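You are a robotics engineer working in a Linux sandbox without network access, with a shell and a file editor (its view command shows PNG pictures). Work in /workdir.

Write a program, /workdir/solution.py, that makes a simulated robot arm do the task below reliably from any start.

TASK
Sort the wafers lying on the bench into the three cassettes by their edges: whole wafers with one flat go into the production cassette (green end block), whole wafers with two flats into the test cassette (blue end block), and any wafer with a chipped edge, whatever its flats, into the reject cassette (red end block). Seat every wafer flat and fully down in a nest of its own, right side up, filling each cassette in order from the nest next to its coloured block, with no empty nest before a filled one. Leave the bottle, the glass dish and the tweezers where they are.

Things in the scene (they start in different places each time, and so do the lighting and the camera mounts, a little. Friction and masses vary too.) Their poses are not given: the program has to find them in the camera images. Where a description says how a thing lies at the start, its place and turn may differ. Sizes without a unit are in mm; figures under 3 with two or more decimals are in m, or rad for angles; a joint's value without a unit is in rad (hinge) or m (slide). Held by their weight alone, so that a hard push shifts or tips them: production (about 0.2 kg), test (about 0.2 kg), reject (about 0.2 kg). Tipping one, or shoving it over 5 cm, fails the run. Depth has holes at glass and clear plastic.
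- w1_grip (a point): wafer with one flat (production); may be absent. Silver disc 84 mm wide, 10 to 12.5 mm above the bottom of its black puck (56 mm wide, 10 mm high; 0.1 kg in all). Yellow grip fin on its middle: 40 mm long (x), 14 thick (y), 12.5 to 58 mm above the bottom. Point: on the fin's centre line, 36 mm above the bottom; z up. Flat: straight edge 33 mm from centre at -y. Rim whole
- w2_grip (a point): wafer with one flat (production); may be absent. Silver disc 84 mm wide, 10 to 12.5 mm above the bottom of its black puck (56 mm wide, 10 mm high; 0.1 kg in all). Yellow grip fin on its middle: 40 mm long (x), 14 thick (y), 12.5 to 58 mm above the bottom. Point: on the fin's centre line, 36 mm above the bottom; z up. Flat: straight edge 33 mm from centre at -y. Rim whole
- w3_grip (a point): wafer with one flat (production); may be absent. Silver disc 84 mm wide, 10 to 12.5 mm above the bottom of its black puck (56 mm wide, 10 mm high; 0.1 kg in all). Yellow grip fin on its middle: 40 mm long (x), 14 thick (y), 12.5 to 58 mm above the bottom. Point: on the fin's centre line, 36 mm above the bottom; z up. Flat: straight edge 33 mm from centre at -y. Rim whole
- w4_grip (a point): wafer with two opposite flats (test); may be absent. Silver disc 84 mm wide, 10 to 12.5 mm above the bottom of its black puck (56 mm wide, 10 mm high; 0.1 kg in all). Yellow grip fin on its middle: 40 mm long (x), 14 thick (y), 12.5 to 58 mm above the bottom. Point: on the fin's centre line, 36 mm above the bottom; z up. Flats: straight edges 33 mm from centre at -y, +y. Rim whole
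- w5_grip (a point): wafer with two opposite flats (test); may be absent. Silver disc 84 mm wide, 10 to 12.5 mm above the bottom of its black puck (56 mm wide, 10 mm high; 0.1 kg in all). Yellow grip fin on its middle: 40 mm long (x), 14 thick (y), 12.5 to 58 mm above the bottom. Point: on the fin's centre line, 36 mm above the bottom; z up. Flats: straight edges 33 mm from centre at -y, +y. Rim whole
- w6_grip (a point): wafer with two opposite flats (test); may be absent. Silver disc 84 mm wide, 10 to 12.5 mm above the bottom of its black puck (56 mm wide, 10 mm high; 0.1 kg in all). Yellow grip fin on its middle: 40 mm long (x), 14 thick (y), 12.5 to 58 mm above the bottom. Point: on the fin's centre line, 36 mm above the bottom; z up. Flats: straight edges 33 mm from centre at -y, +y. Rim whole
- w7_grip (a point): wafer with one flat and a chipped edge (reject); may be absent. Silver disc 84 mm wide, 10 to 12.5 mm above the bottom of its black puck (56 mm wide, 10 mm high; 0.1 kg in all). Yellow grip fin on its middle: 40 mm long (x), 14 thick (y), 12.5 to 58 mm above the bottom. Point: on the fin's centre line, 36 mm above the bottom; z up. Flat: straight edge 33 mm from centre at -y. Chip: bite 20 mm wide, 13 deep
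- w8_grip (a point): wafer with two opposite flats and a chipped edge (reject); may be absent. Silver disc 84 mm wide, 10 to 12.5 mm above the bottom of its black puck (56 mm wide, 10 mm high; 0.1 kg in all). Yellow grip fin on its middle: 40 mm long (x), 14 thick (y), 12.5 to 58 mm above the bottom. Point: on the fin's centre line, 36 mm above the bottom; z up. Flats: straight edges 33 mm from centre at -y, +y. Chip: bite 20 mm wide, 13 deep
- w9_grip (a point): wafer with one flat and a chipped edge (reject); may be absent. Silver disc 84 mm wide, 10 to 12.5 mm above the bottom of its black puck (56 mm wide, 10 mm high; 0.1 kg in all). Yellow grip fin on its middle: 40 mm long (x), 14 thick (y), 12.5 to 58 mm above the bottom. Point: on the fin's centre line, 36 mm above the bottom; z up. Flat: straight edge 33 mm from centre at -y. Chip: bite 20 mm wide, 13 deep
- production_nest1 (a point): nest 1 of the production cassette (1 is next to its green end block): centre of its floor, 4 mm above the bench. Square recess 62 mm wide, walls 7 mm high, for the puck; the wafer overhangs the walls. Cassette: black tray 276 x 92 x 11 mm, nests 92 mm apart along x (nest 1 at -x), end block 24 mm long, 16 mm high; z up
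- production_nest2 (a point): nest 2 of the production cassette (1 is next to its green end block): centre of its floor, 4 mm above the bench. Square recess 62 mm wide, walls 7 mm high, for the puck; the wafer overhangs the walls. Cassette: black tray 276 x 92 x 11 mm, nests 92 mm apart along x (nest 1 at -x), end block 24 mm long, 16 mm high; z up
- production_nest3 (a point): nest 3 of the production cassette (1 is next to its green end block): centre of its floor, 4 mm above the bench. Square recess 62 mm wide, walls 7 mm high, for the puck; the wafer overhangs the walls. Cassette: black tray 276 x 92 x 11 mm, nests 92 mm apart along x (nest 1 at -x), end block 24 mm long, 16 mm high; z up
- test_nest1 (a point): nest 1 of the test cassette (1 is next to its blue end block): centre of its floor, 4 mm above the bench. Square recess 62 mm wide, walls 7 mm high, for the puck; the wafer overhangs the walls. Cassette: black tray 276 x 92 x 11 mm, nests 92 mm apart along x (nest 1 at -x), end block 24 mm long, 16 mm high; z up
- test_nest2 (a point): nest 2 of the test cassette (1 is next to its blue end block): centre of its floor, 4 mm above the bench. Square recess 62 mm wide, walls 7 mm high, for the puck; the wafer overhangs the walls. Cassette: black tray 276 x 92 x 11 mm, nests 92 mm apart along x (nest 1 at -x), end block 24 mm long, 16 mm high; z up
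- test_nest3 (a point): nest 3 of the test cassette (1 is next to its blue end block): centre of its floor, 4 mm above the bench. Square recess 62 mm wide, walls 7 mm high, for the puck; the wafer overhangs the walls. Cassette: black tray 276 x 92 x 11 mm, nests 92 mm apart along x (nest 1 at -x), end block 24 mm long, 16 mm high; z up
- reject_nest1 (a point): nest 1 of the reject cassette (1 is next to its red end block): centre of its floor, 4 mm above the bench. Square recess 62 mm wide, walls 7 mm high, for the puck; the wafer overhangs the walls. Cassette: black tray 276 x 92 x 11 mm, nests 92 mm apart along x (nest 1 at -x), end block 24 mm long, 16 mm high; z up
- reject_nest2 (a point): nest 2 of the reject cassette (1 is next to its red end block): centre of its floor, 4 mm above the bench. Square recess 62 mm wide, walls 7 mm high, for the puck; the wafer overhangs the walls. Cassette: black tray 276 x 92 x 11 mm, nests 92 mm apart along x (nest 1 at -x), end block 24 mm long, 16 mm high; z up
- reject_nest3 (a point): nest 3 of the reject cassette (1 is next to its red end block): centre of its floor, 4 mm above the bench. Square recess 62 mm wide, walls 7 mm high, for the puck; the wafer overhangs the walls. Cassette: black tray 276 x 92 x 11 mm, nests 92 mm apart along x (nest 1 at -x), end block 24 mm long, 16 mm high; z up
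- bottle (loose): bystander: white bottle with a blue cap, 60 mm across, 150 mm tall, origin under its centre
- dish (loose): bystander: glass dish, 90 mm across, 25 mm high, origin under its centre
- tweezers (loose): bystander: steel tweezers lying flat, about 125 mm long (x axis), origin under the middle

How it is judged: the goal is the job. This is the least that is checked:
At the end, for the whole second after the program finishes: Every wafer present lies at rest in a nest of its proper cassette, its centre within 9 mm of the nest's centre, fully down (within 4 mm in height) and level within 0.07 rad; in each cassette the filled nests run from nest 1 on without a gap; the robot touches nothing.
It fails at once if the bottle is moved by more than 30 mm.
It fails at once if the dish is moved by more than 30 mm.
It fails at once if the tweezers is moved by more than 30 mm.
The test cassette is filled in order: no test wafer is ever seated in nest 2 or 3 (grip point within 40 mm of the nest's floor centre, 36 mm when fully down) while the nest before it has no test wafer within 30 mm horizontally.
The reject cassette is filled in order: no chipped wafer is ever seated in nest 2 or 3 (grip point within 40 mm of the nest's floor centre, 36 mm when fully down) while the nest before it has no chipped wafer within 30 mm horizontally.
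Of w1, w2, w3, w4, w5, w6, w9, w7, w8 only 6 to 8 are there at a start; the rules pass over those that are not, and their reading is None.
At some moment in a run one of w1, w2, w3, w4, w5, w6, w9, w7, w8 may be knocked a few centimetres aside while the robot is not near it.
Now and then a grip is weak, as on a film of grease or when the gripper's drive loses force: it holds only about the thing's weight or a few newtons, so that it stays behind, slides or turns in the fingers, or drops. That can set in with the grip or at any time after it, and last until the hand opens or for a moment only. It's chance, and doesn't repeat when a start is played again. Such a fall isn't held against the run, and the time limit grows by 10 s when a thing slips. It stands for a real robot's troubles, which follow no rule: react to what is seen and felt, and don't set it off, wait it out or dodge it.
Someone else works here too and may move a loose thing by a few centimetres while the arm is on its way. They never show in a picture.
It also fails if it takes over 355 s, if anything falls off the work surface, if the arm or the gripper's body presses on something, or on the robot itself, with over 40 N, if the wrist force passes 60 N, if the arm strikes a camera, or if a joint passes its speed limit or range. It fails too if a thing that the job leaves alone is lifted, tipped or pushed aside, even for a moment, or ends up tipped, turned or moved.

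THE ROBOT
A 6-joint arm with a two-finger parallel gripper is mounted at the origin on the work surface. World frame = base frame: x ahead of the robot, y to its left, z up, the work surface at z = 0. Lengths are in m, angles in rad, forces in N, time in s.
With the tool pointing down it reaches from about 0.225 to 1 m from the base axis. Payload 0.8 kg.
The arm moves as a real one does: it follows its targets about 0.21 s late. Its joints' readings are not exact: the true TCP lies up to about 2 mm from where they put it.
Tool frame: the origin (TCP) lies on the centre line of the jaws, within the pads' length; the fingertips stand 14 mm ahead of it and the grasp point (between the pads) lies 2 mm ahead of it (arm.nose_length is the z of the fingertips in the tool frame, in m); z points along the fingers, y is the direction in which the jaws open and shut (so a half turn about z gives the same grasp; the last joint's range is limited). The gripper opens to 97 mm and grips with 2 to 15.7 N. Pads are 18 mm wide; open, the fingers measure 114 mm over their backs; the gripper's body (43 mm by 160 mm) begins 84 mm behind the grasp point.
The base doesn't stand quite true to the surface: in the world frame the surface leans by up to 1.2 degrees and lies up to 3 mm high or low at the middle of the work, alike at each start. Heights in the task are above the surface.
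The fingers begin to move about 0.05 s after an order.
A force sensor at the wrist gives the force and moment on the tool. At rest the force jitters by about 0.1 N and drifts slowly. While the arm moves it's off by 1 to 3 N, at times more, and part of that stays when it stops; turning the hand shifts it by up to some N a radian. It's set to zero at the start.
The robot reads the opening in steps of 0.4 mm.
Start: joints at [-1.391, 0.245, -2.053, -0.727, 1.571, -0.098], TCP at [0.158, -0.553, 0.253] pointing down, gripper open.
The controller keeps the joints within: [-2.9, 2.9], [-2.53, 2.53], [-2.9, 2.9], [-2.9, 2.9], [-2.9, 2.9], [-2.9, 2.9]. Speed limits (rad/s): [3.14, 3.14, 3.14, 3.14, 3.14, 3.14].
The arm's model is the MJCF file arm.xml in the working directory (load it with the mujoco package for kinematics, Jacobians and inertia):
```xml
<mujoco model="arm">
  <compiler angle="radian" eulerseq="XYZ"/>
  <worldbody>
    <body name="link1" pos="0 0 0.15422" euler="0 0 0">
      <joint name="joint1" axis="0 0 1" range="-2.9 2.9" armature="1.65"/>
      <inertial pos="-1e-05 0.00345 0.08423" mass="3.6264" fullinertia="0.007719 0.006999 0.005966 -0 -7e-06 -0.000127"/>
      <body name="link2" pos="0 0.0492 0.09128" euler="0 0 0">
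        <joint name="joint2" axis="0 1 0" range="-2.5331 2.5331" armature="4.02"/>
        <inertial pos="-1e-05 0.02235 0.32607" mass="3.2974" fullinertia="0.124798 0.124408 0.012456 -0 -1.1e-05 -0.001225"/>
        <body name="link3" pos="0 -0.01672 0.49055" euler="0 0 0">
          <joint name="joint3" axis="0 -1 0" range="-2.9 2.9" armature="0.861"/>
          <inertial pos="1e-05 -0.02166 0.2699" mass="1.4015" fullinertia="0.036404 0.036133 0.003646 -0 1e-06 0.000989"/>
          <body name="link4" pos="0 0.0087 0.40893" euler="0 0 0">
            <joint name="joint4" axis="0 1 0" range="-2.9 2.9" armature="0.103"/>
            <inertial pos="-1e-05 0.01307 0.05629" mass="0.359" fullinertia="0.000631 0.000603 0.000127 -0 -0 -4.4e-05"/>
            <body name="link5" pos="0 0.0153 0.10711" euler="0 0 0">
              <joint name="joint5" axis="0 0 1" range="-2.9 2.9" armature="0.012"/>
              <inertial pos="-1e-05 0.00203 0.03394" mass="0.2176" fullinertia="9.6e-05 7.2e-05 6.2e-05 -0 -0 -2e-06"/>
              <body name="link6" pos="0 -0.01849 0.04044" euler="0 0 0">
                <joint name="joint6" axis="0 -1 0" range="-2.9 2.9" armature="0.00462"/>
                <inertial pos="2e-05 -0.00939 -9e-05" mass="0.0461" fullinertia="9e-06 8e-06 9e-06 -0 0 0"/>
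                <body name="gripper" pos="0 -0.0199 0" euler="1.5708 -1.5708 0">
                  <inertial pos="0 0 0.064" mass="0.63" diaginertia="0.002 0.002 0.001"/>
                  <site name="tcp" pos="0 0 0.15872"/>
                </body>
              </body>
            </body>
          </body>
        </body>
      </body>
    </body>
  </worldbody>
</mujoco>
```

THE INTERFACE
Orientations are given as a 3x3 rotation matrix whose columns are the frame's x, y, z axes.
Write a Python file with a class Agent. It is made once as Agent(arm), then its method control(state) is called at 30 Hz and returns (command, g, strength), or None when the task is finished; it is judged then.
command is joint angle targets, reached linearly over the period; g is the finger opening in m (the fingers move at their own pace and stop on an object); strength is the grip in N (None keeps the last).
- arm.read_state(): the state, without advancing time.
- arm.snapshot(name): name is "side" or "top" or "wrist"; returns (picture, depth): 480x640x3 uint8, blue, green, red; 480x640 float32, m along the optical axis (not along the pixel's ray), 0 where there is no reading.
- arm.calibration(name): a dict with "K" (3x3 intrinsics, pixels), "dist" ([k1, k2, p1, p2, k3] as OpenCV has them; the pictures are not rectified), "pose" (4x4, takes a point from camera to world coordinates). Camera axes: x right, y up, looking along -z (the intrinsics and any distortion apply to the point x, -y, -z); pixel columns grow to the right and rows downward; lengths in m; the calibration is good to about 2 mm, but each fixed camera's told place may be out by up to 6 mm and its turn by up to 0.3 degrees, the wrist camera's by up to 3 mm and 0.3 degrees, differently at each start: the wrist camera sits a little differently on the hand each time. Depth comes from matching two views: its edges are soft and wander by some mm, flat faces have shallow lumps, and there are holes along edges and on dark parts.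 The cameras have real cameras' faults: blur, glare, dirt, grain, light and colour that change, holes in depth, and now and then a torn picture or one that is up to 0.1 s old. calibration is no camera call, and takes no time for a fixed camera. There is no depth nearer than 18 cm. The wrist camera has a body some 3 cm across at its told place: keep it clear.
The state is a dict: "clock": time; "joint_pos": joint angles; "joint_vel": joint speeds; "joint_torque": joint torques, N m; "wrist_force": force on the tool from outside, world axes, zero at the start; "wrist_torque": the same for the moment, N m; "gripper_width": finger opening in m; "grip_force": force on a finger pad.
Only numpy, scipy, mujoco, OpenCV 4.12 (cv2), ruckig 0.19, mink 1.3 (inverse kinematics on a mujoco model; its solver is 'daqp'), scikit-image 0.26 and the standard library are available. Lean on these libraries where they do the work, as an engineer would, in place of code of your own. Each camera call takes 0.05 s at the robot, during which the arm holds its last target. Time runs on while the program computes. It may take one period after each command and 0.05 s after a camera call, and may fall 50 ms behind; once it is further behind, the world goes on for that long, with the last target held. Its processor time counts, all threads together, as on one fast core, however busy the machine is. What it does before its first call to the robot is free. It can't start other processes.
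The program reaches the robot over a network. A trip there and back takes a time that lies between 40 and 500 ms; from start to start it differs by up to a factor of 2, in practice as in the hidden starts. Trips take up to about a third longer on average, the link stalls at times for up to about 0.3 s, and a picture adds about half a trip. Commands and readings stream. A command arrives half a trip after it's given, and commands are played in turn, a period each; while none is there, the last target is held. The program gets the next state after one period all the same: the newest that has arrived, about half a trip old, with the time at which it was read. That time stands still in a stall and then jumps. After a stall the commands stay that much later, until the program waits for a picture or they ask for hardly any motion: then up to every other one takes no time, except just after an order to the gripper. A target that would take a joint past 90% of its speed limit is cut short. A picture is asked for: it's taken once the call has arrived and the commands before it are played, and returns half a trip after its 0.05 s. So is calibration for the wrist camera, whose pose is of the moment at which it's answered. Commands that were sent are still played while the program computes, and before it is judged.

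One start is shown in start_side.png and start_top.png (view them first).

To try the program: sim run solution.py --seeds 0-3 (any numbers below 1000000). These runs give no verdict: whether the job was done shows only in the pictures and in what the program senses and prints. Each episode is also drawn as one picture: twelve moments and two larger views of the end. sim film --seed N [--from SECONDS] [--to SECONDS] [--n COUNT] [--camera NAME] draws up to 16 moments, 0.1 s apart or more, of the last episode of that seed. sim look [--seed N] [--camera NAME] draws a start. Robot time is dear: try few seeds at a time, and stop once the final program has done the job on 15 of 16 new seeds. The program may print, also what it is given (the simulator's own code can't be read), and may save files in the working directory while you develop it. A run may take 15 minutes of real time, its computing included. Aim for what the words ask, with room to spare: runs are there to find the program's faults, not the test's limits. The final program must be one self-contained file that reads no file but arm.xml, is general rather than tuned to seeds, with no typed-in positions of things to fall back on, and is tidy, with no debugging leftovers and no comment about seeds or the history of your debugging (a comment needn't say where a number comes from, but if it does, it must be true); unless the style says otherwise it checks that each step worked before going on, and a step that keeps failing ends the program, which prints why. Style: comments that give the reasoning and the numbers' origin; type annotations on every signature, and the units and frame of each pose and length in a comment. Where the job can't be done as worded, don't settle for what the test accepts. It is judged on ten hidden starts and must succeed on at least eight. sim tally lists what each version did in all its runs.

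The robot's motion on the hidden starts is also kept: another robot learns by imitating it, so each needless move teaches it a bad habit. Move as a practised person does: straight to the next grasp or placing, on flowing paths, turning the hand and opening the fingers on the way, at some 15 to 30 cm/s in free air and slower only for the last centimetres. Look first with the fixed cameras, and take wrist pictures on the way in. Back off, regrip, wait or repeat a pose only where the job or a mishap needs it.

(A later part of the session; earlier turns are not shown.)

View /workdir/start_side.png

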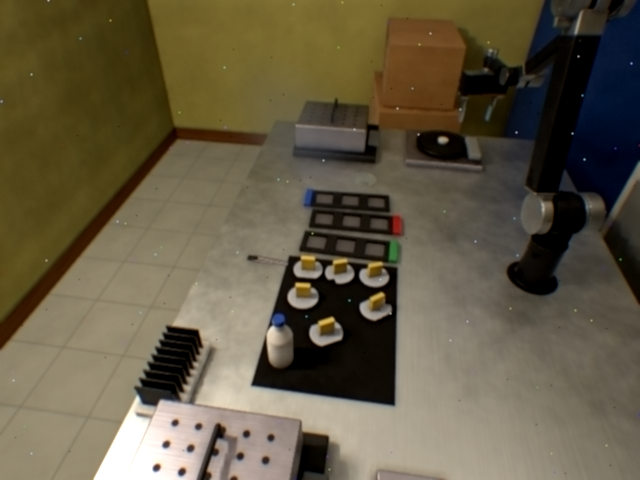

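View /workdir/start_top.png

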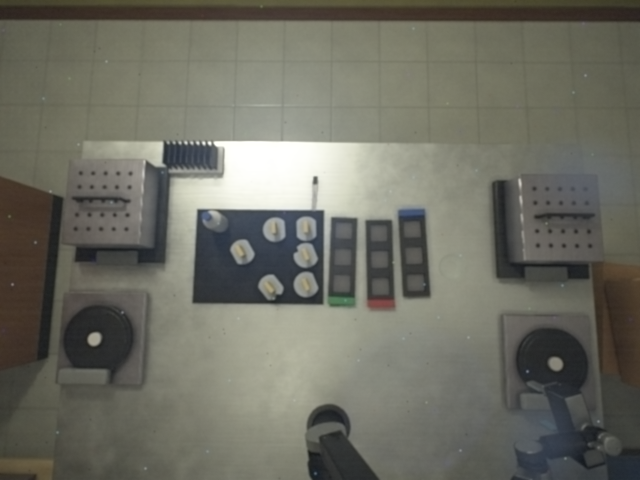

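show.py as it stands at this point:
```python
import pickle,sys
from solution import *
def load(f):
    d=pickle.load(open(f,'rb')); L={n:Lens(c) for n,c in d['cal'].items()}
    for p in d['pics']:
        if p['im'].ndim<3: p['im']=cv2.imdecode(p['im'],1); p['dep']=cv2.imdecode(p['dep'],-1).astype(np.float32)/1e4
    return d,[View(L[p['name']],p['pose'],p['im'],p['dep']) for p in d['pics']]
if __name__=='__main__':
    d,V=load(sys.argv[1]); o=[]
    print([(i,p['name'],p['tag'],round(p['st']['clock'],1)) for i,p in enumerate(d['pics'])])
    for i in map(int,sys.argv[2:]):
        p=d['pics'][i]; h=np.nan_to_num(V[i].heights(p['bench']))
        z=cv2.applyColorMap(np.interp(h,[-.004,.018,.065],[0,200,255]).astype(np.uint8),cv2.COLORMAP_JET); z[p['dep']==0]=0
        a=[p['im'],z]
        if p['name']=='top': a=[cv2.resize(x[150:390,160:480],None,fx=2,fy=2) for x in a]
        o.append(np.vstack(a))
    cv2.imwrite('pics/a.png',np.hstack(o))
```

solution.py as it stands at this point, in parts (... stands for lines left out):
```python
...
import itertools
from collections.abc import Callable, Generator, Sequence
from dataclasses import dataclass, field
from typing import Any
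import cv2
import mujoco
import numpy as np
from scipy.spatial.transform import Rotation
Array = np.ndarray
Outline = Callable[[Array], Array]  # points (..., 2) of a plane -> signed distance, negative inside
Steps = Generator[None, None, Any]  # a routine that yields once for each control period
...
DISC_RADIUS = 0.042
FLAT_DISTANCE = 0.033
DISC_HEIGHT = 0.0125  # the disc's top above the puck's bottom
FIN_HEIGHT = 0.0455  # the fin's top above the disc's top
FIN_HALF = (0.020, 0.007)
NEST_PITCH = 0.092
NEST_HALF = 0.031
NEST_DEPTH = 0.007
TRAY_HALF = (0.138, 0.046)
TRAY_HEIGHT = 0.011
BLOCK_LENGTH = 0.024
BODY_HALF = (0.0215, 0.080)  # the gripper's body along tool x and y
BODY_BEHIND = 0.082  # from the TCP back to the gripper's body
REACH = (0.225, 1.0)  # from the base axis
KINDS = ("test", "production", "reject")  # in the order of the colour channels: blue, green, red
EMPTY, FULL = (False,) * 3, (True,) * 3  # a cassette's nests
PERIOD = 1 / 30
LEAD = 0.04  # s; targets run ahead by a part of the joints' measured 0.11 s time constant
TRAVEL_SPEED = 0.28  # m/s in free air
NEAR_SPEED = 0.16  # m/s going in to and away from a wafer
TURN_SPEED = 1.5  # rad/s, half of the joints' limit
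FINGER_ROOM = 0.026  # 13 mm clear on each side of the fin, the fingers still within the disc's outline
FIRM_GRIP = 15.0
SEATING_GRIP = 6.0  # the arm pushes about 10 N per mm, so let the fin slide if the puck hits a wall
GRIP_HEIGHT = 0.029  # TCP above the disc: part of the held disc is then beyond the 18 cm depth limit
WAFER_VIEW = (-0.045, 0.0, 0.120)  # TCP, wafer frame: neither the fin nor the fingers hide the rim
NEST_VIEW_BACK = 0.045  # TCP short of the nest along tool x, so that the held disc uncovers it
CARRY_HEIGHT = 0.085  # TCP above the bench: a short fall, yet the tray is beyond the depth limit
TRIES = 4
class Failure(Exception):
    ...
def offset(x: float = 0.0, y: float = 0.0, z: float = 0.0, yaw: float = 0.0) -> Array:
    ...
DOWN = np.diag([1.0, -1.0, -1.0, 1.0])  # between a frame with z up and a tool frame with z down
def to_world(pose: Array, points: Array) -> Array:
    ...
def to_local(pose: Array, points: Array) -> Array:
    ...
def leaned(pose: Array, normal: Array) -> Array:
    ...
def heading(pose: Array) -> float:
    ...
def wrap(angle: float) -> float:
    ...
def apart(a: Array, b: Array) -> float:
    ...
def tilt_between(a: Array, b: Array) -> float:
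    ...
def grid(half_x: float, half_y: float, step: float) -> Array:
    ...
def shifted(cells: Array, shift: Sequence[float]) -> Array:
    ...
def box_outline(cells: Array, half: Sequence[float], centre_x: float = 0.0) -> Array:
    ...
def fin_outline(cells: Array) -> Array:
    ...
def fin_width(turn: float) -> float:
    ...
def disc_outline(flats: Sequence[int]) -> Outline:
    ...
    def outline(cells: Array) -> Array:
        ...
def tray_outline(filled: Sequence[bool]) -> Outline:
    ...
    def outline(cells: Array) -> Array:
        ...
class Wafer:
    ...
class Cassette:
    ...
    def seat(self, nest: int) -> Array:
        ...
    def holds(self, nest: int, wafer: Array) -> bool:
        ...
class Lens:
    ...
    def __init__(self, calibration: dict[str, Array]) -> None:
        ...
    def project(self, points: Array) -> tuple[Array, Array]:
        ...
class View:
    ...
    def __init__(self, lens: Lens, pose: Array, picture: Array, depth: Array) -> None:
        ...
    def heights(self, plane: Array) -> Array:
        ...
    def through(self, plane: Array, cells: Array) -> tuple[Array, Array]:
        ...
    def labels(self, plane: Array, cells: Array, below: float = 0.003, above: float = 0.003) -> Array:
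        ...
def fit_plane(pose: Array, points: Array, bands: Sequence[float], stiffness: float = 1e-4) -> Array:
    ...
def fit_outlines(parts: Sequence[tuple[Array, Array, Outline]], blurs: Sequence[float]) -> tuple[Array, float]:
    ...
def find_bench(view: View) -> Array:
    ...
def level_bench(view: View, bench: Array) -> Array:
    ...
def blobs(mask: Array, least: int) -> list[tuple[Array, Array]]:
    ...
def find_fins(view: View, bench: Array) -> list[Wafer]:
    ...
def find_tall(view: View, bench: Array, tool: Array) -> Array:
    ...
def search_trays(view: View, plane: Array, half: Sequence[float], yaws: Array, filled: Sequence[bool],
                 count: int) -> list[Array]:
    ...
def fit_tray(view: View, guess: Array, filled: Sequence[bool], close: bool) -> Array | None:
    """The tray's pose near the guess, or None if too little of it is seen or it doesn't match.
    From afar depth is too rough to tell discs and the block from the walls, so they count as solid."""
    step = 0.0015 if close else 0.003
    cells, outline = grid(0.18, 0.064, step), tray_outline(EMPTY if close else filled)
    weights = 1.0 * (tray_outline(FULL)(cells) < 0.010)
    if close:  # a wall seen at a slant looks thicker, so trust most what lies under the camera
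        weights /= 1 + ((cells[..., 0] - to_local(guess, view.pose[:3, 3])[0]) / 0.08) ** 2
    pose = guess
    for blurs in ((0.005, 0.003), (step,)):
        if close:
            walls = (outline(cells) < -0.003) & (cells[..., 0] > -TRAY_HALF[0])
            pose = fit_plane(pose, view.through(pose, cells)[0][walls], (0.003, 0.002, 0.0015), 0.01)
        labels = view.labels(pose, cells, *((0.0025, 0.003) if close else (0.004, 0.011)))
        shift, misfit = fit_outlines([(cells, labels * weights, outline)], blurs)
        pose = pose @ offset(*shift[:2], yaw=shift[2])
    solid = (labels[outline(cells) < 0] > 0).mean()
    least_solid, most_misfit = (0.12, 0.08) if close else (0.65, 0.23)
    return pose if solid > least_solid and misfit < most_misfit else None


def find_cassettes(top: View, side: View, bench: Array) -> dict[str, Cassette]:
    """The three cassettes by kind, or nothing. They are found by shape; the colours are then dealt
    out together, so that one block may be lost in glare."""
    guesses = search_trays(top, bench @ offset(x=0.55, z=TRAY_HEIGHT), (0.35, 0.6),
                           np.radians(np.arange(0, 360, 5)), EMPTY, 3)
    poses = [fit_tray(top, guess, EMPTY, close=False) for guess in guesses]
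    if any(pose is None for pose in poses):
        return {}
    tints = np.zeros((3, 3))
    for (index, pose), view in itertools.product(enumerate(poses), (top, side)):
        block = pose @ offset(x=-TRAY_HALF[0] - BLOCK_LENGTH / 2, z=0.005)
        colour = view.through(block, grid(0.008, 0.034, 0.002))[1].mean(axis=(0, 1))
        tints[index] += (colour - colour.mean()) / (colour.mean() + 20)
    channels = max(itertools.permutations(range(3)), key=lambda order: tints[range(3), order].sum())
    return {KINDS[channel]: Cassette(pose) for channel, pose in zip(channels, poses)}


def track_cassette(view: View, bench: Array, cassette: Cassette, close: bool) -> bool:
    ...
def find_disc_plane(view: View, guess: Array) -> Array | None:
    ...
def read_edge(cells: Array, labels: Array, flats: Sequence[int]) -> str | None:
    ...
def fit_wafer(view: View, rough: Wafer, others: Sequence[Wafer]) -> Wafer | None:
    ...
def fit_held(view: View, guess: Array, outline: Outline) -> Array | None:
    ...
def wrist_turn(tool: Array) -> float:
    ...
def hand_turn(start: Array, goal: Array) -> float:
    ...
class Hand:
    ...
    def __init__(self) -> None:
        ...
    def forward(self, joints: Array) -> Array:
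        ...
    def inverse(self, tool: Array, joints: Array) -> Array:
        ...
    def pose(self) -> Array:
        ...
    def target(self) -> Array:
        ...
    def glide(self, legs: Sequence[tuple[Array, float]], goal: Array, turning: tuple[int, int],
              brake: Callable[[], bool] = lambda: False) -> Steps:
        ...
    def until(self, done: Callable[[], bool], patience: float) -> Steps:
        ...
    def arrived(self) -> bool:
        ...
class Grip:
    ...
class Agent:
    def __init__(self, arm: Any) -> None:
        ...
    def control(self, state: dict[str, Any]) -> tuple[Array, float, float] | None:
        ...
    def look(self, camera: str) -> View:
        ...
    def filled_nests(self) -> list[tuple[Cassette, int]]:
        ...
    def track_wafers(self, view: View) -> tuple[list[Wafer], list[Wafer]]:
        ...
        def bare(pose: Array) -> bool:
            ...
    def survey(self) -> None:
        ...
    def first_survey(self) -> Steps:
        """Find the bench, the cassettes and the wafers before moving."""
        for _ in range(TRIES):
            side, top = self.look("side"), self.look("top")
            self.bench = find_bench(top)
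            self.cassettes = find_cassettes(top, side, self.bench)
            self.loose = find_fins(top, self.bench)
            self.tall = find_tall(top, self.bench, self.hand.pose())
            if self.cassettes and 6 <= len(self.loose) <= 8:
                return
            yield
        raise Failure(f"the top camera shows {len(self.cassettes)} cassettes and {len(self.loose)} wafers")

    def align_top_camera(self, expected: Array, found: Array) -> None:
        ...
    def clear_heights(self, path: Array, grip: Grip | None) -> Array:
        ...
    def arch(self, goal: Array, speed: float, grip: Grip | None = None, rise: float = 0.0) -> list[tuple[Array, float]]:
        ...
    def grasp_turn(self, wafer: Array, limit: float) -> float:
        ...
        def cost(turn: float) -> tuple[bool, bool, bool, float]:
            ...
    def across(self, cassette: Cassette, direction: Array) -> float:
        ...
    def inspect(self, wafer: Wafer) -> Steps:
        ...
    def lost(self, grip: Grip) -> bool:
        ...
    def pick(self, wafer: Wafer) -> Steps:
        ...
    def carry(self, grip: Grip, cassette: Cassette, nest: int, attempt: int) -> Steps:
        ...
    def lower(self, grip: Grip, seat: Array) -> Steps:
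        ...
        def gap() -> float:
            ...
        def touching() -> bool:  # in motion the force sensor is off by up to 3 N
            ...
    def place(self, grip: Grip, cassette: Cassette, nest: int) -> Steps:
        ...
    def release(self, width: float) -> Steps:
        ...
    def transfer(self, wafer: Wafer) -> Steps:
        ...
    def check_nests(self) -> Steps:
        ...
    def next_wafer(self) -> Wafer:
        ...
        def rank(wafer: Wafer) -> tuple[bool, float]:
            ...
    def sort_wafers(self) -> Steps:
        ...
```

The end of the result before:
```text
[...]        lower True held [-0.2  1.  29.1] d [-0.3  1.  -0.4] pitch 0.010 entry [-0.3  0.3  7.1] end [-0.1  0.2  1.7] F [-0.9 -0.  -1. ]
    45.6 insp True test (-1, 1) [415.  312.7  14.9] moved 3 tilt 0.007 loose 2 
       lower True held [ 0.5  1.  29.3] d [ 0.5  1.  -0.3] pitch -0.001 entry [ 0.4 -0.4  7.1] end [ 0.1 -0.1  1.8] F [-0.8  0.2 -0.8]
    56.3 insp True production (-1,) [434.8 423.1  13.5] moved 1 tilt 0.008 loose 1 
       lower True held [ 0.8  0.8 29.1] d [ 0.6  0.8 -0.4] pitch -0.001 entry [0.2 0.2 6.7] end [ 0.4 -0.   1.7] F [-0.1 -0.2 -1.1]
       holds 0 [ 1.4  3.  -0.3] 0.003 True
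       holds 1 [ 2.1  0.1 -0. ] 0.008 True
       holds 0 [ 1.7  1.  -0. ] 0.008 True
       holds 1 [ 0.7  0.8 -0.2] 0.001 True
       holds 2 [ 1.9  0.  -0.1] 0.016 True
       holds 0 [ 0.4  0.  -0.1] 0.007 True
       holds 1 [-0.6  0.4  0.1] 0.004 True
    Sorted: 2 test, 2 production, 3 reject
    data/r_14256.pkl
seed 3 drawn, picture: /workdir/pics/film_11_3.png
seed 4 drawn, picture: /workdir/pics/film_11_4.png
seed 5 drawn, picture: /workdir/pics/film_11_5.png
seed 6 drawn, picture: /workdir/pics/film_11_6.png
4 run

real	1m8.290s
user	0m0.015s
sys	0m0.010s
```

```bash
cd /workdir; cat > ends.py <<'E'
from show import *
o=[]
for f in sys.argv[1:]:
    d,V=load(f); i=max(i for i,p in enumerate(d['pics']) if p['tag']=='check'); p=d['pics'][i]
    print(f,[(k,track_cassette(V[i],p['bench'],Cassette(*c),True)) for k,c in p['cas'].items()])
    h=np.nan_to_num(V[i].heights(p['bench'])); z=cv2.applyColorMap(np.interp(h,[-.004,.018,.065],[0,200,255]).astype(np.uint8),cv2.COLORMAP_JET); z[p['dep']==0]=0
    o.append(np.hstack([d['pics'][1]['im'],p['im'],z]))
cv2.imwrite('pics/a.png',np.vstack(o))
E
python ends.py data/r_1425[4126].pkl
```

View /workdir/pics/a.png

```text
data/r_14251.pkl [('reject', True), ('test', True), ('production', False)]
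data/r_14252.pkl [('production', True), ('test', True), ('reject', True)]
data/r_14254.pkl [('reject', True), ('test', True), ('production', True)]
data/r_14256.pkl [('test', True), ('production', True), ('reject', True)]
```

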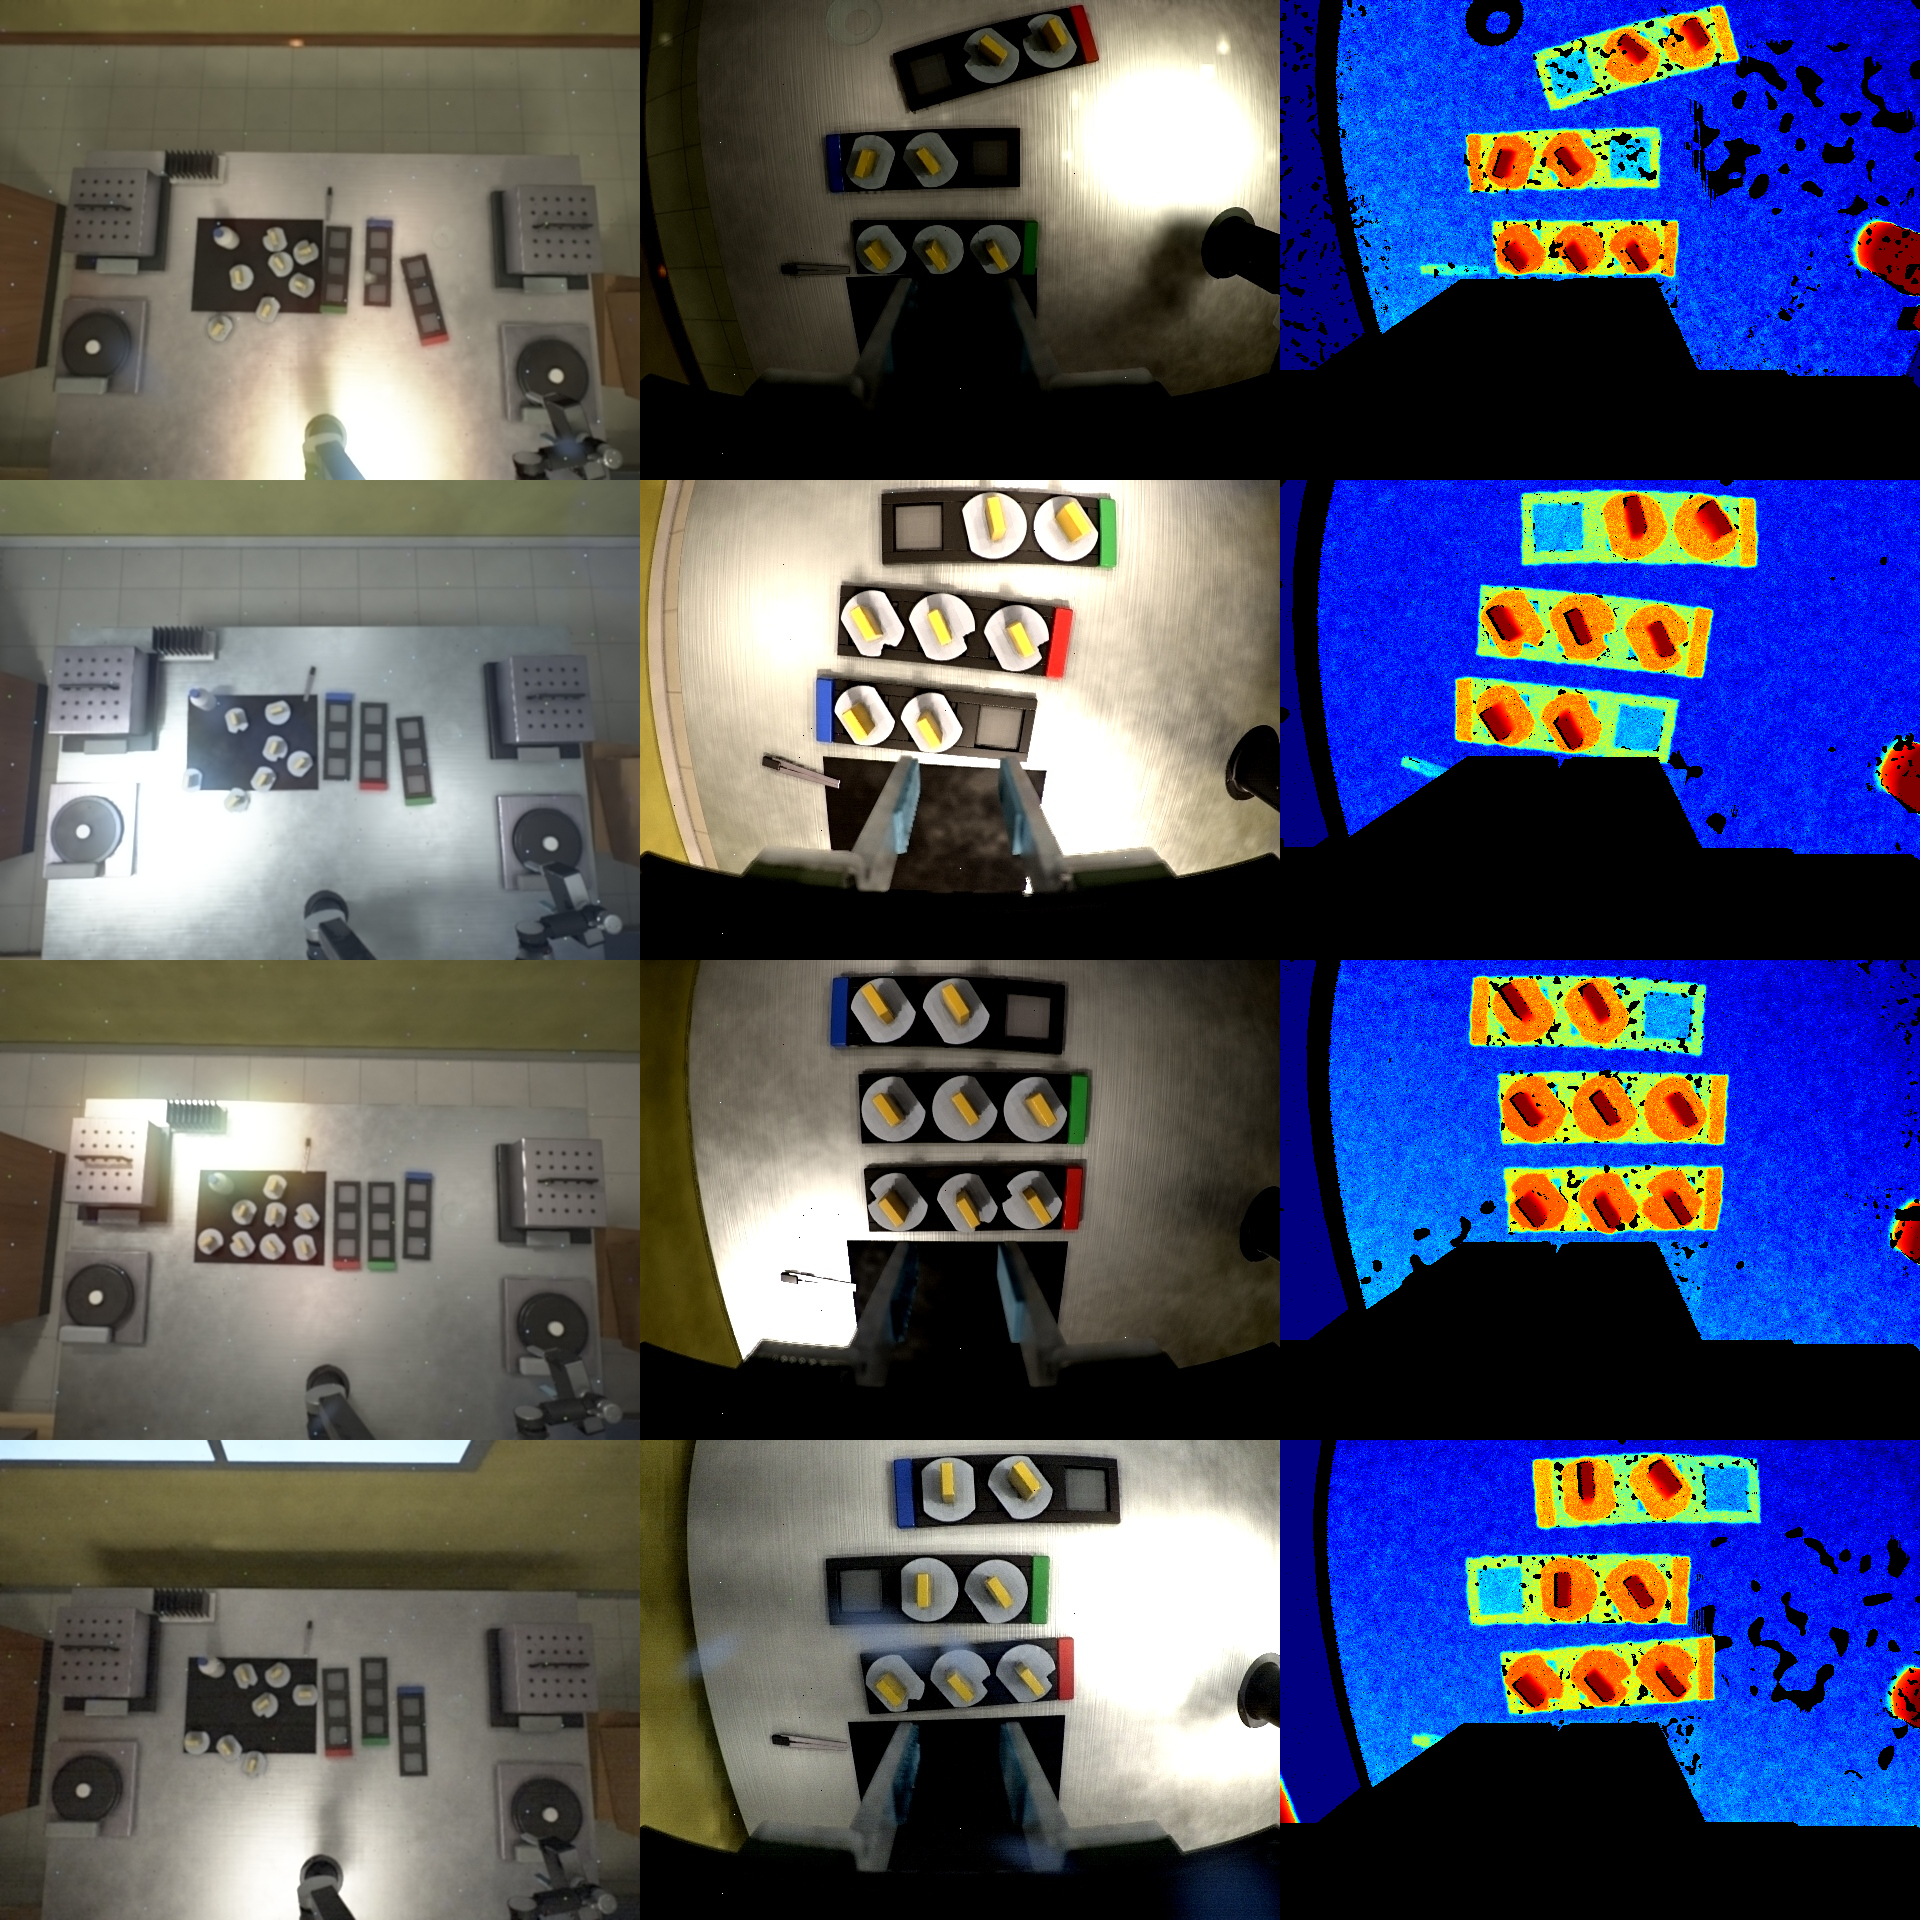

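```bash
cd /workdir; for s in $(seq 7 36); do sim look --seed $s --camera top; done | awk '{print $2}' > looks.txt; python - <<'E'
import cv2,numpy as np
im=[cv2.putText(cv2.imread(f)[160:400,130:510].copy(),str(i+7),(5,230),0,.7,(0,0,255),2) for i,f in enumerate(open('looks.txt').read().split())]
cv2.imwrite('pics/a.png',np.vstack([np.hstack(im[i:i+5]) for i in range(0,30,5)]))
E
cat > an8.py <<'E'
from show import *
import glob,solution as S
src=open('solution.py').read().replace("    least_solid, most_misfit =","    LOG.append((round(float(solid),2),round(float(misfit),3)))\n    least_solid, most_misfit =")
ns={'LOG':[],'__name__':'solution'}; exec(src,ns); R={}
for f in sys.argv[1:]:
    d,V=load(f)
    for v,p in zip(V,d['pics']):
        if p['name']=='top' and p['tag']=='start': ns['LOG'].clear(); ns['find_cassettes'](v,V[0],find_bench(v)); R.setdefault('start',[]).extend(ns['LOG']); continue
        if p['name']=='wrist' and p['tag']=='pick': continue
        cs=list(p['cas'].values())
        if p['name']=='wrist' and p['tag']=='place': cs=[min(cs,key=lambda c:box_outline(to_local(c[0],(p['tcp']@offset(x=.045))[:3,3]),TRAY_HALF))]
        for c in cs:
            ns['LOG'].clear(); ns['track_cassette'](v,p['bench'],Cassette(*c),p['name']=='wrist'); R.setdefault(p['name']+p['tag'],[]).extend(ns['LOG'][:1])
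for k,r in R.items(): print(k,len(r),sorted(r)[:6],sorted(r,key=lambda x:-x[1])[:6])
E
python an8.py data/r_1425*.pkl
```

View /workdir/pics/a.png

```text
start 12 [(0.75, 0.189), (0.75, 0.196), (0.76, 0.173), (0.76, 0.204), (0.77, 0.182), (0.77, 0.184)] [(0.76, 0.204), (0.8, 0.2), (0.75, 0.196), (0.81, 0.195), (0.75, 0.189), (0.77, 0.184)]
wristplace 29 [(0.37, 0.009), (0.38, 0.007), (0.39, 0.016), (0.4, 0.013), (0.42, 0.008), (0.49, 0.011)] [(0.39, 0.016), (0.67, 0.016), (0.64, 0.014), (0.7, 0.014), (0.4, 0.013), (0.59, 0.013)]
topplace 62 [(0.55, 0.188), (0.56, 0.208), (0.63, 0.144), (0.67, 0.226), (0.68, 0.183), (0.69, 0.113)] [(0.8, 0.248), (0.91, 0.247), (0.87, 0.245), (0.91, 0.239), (0.89, 0.238), (0.87, 0.237)]
topcheck 8 [(0.75, 0.128), (0.78, 0.145), (0.79, 0.066), (0.79, 0.129), (0.8, 0.068), (0.8, 0.137)] [(0.78, 0.145), (0.8, 0.137), (0.81, 0.137), (0.79, 0.129), (0.75, 0.128), (0.81, 0.082)]
wristcheck 12 [(0.5, 0.05), (0.5, 0.097), (0.52, 0.066), (0.55, 0.061), (0.56, 0.056), (0.56, 0.061)] [(0.5, 0.097), (0.59, 0.071), (0.52, 0.066), (0.56, 0.061), (0.55, 0.061), (0.56, 0.056)]
```

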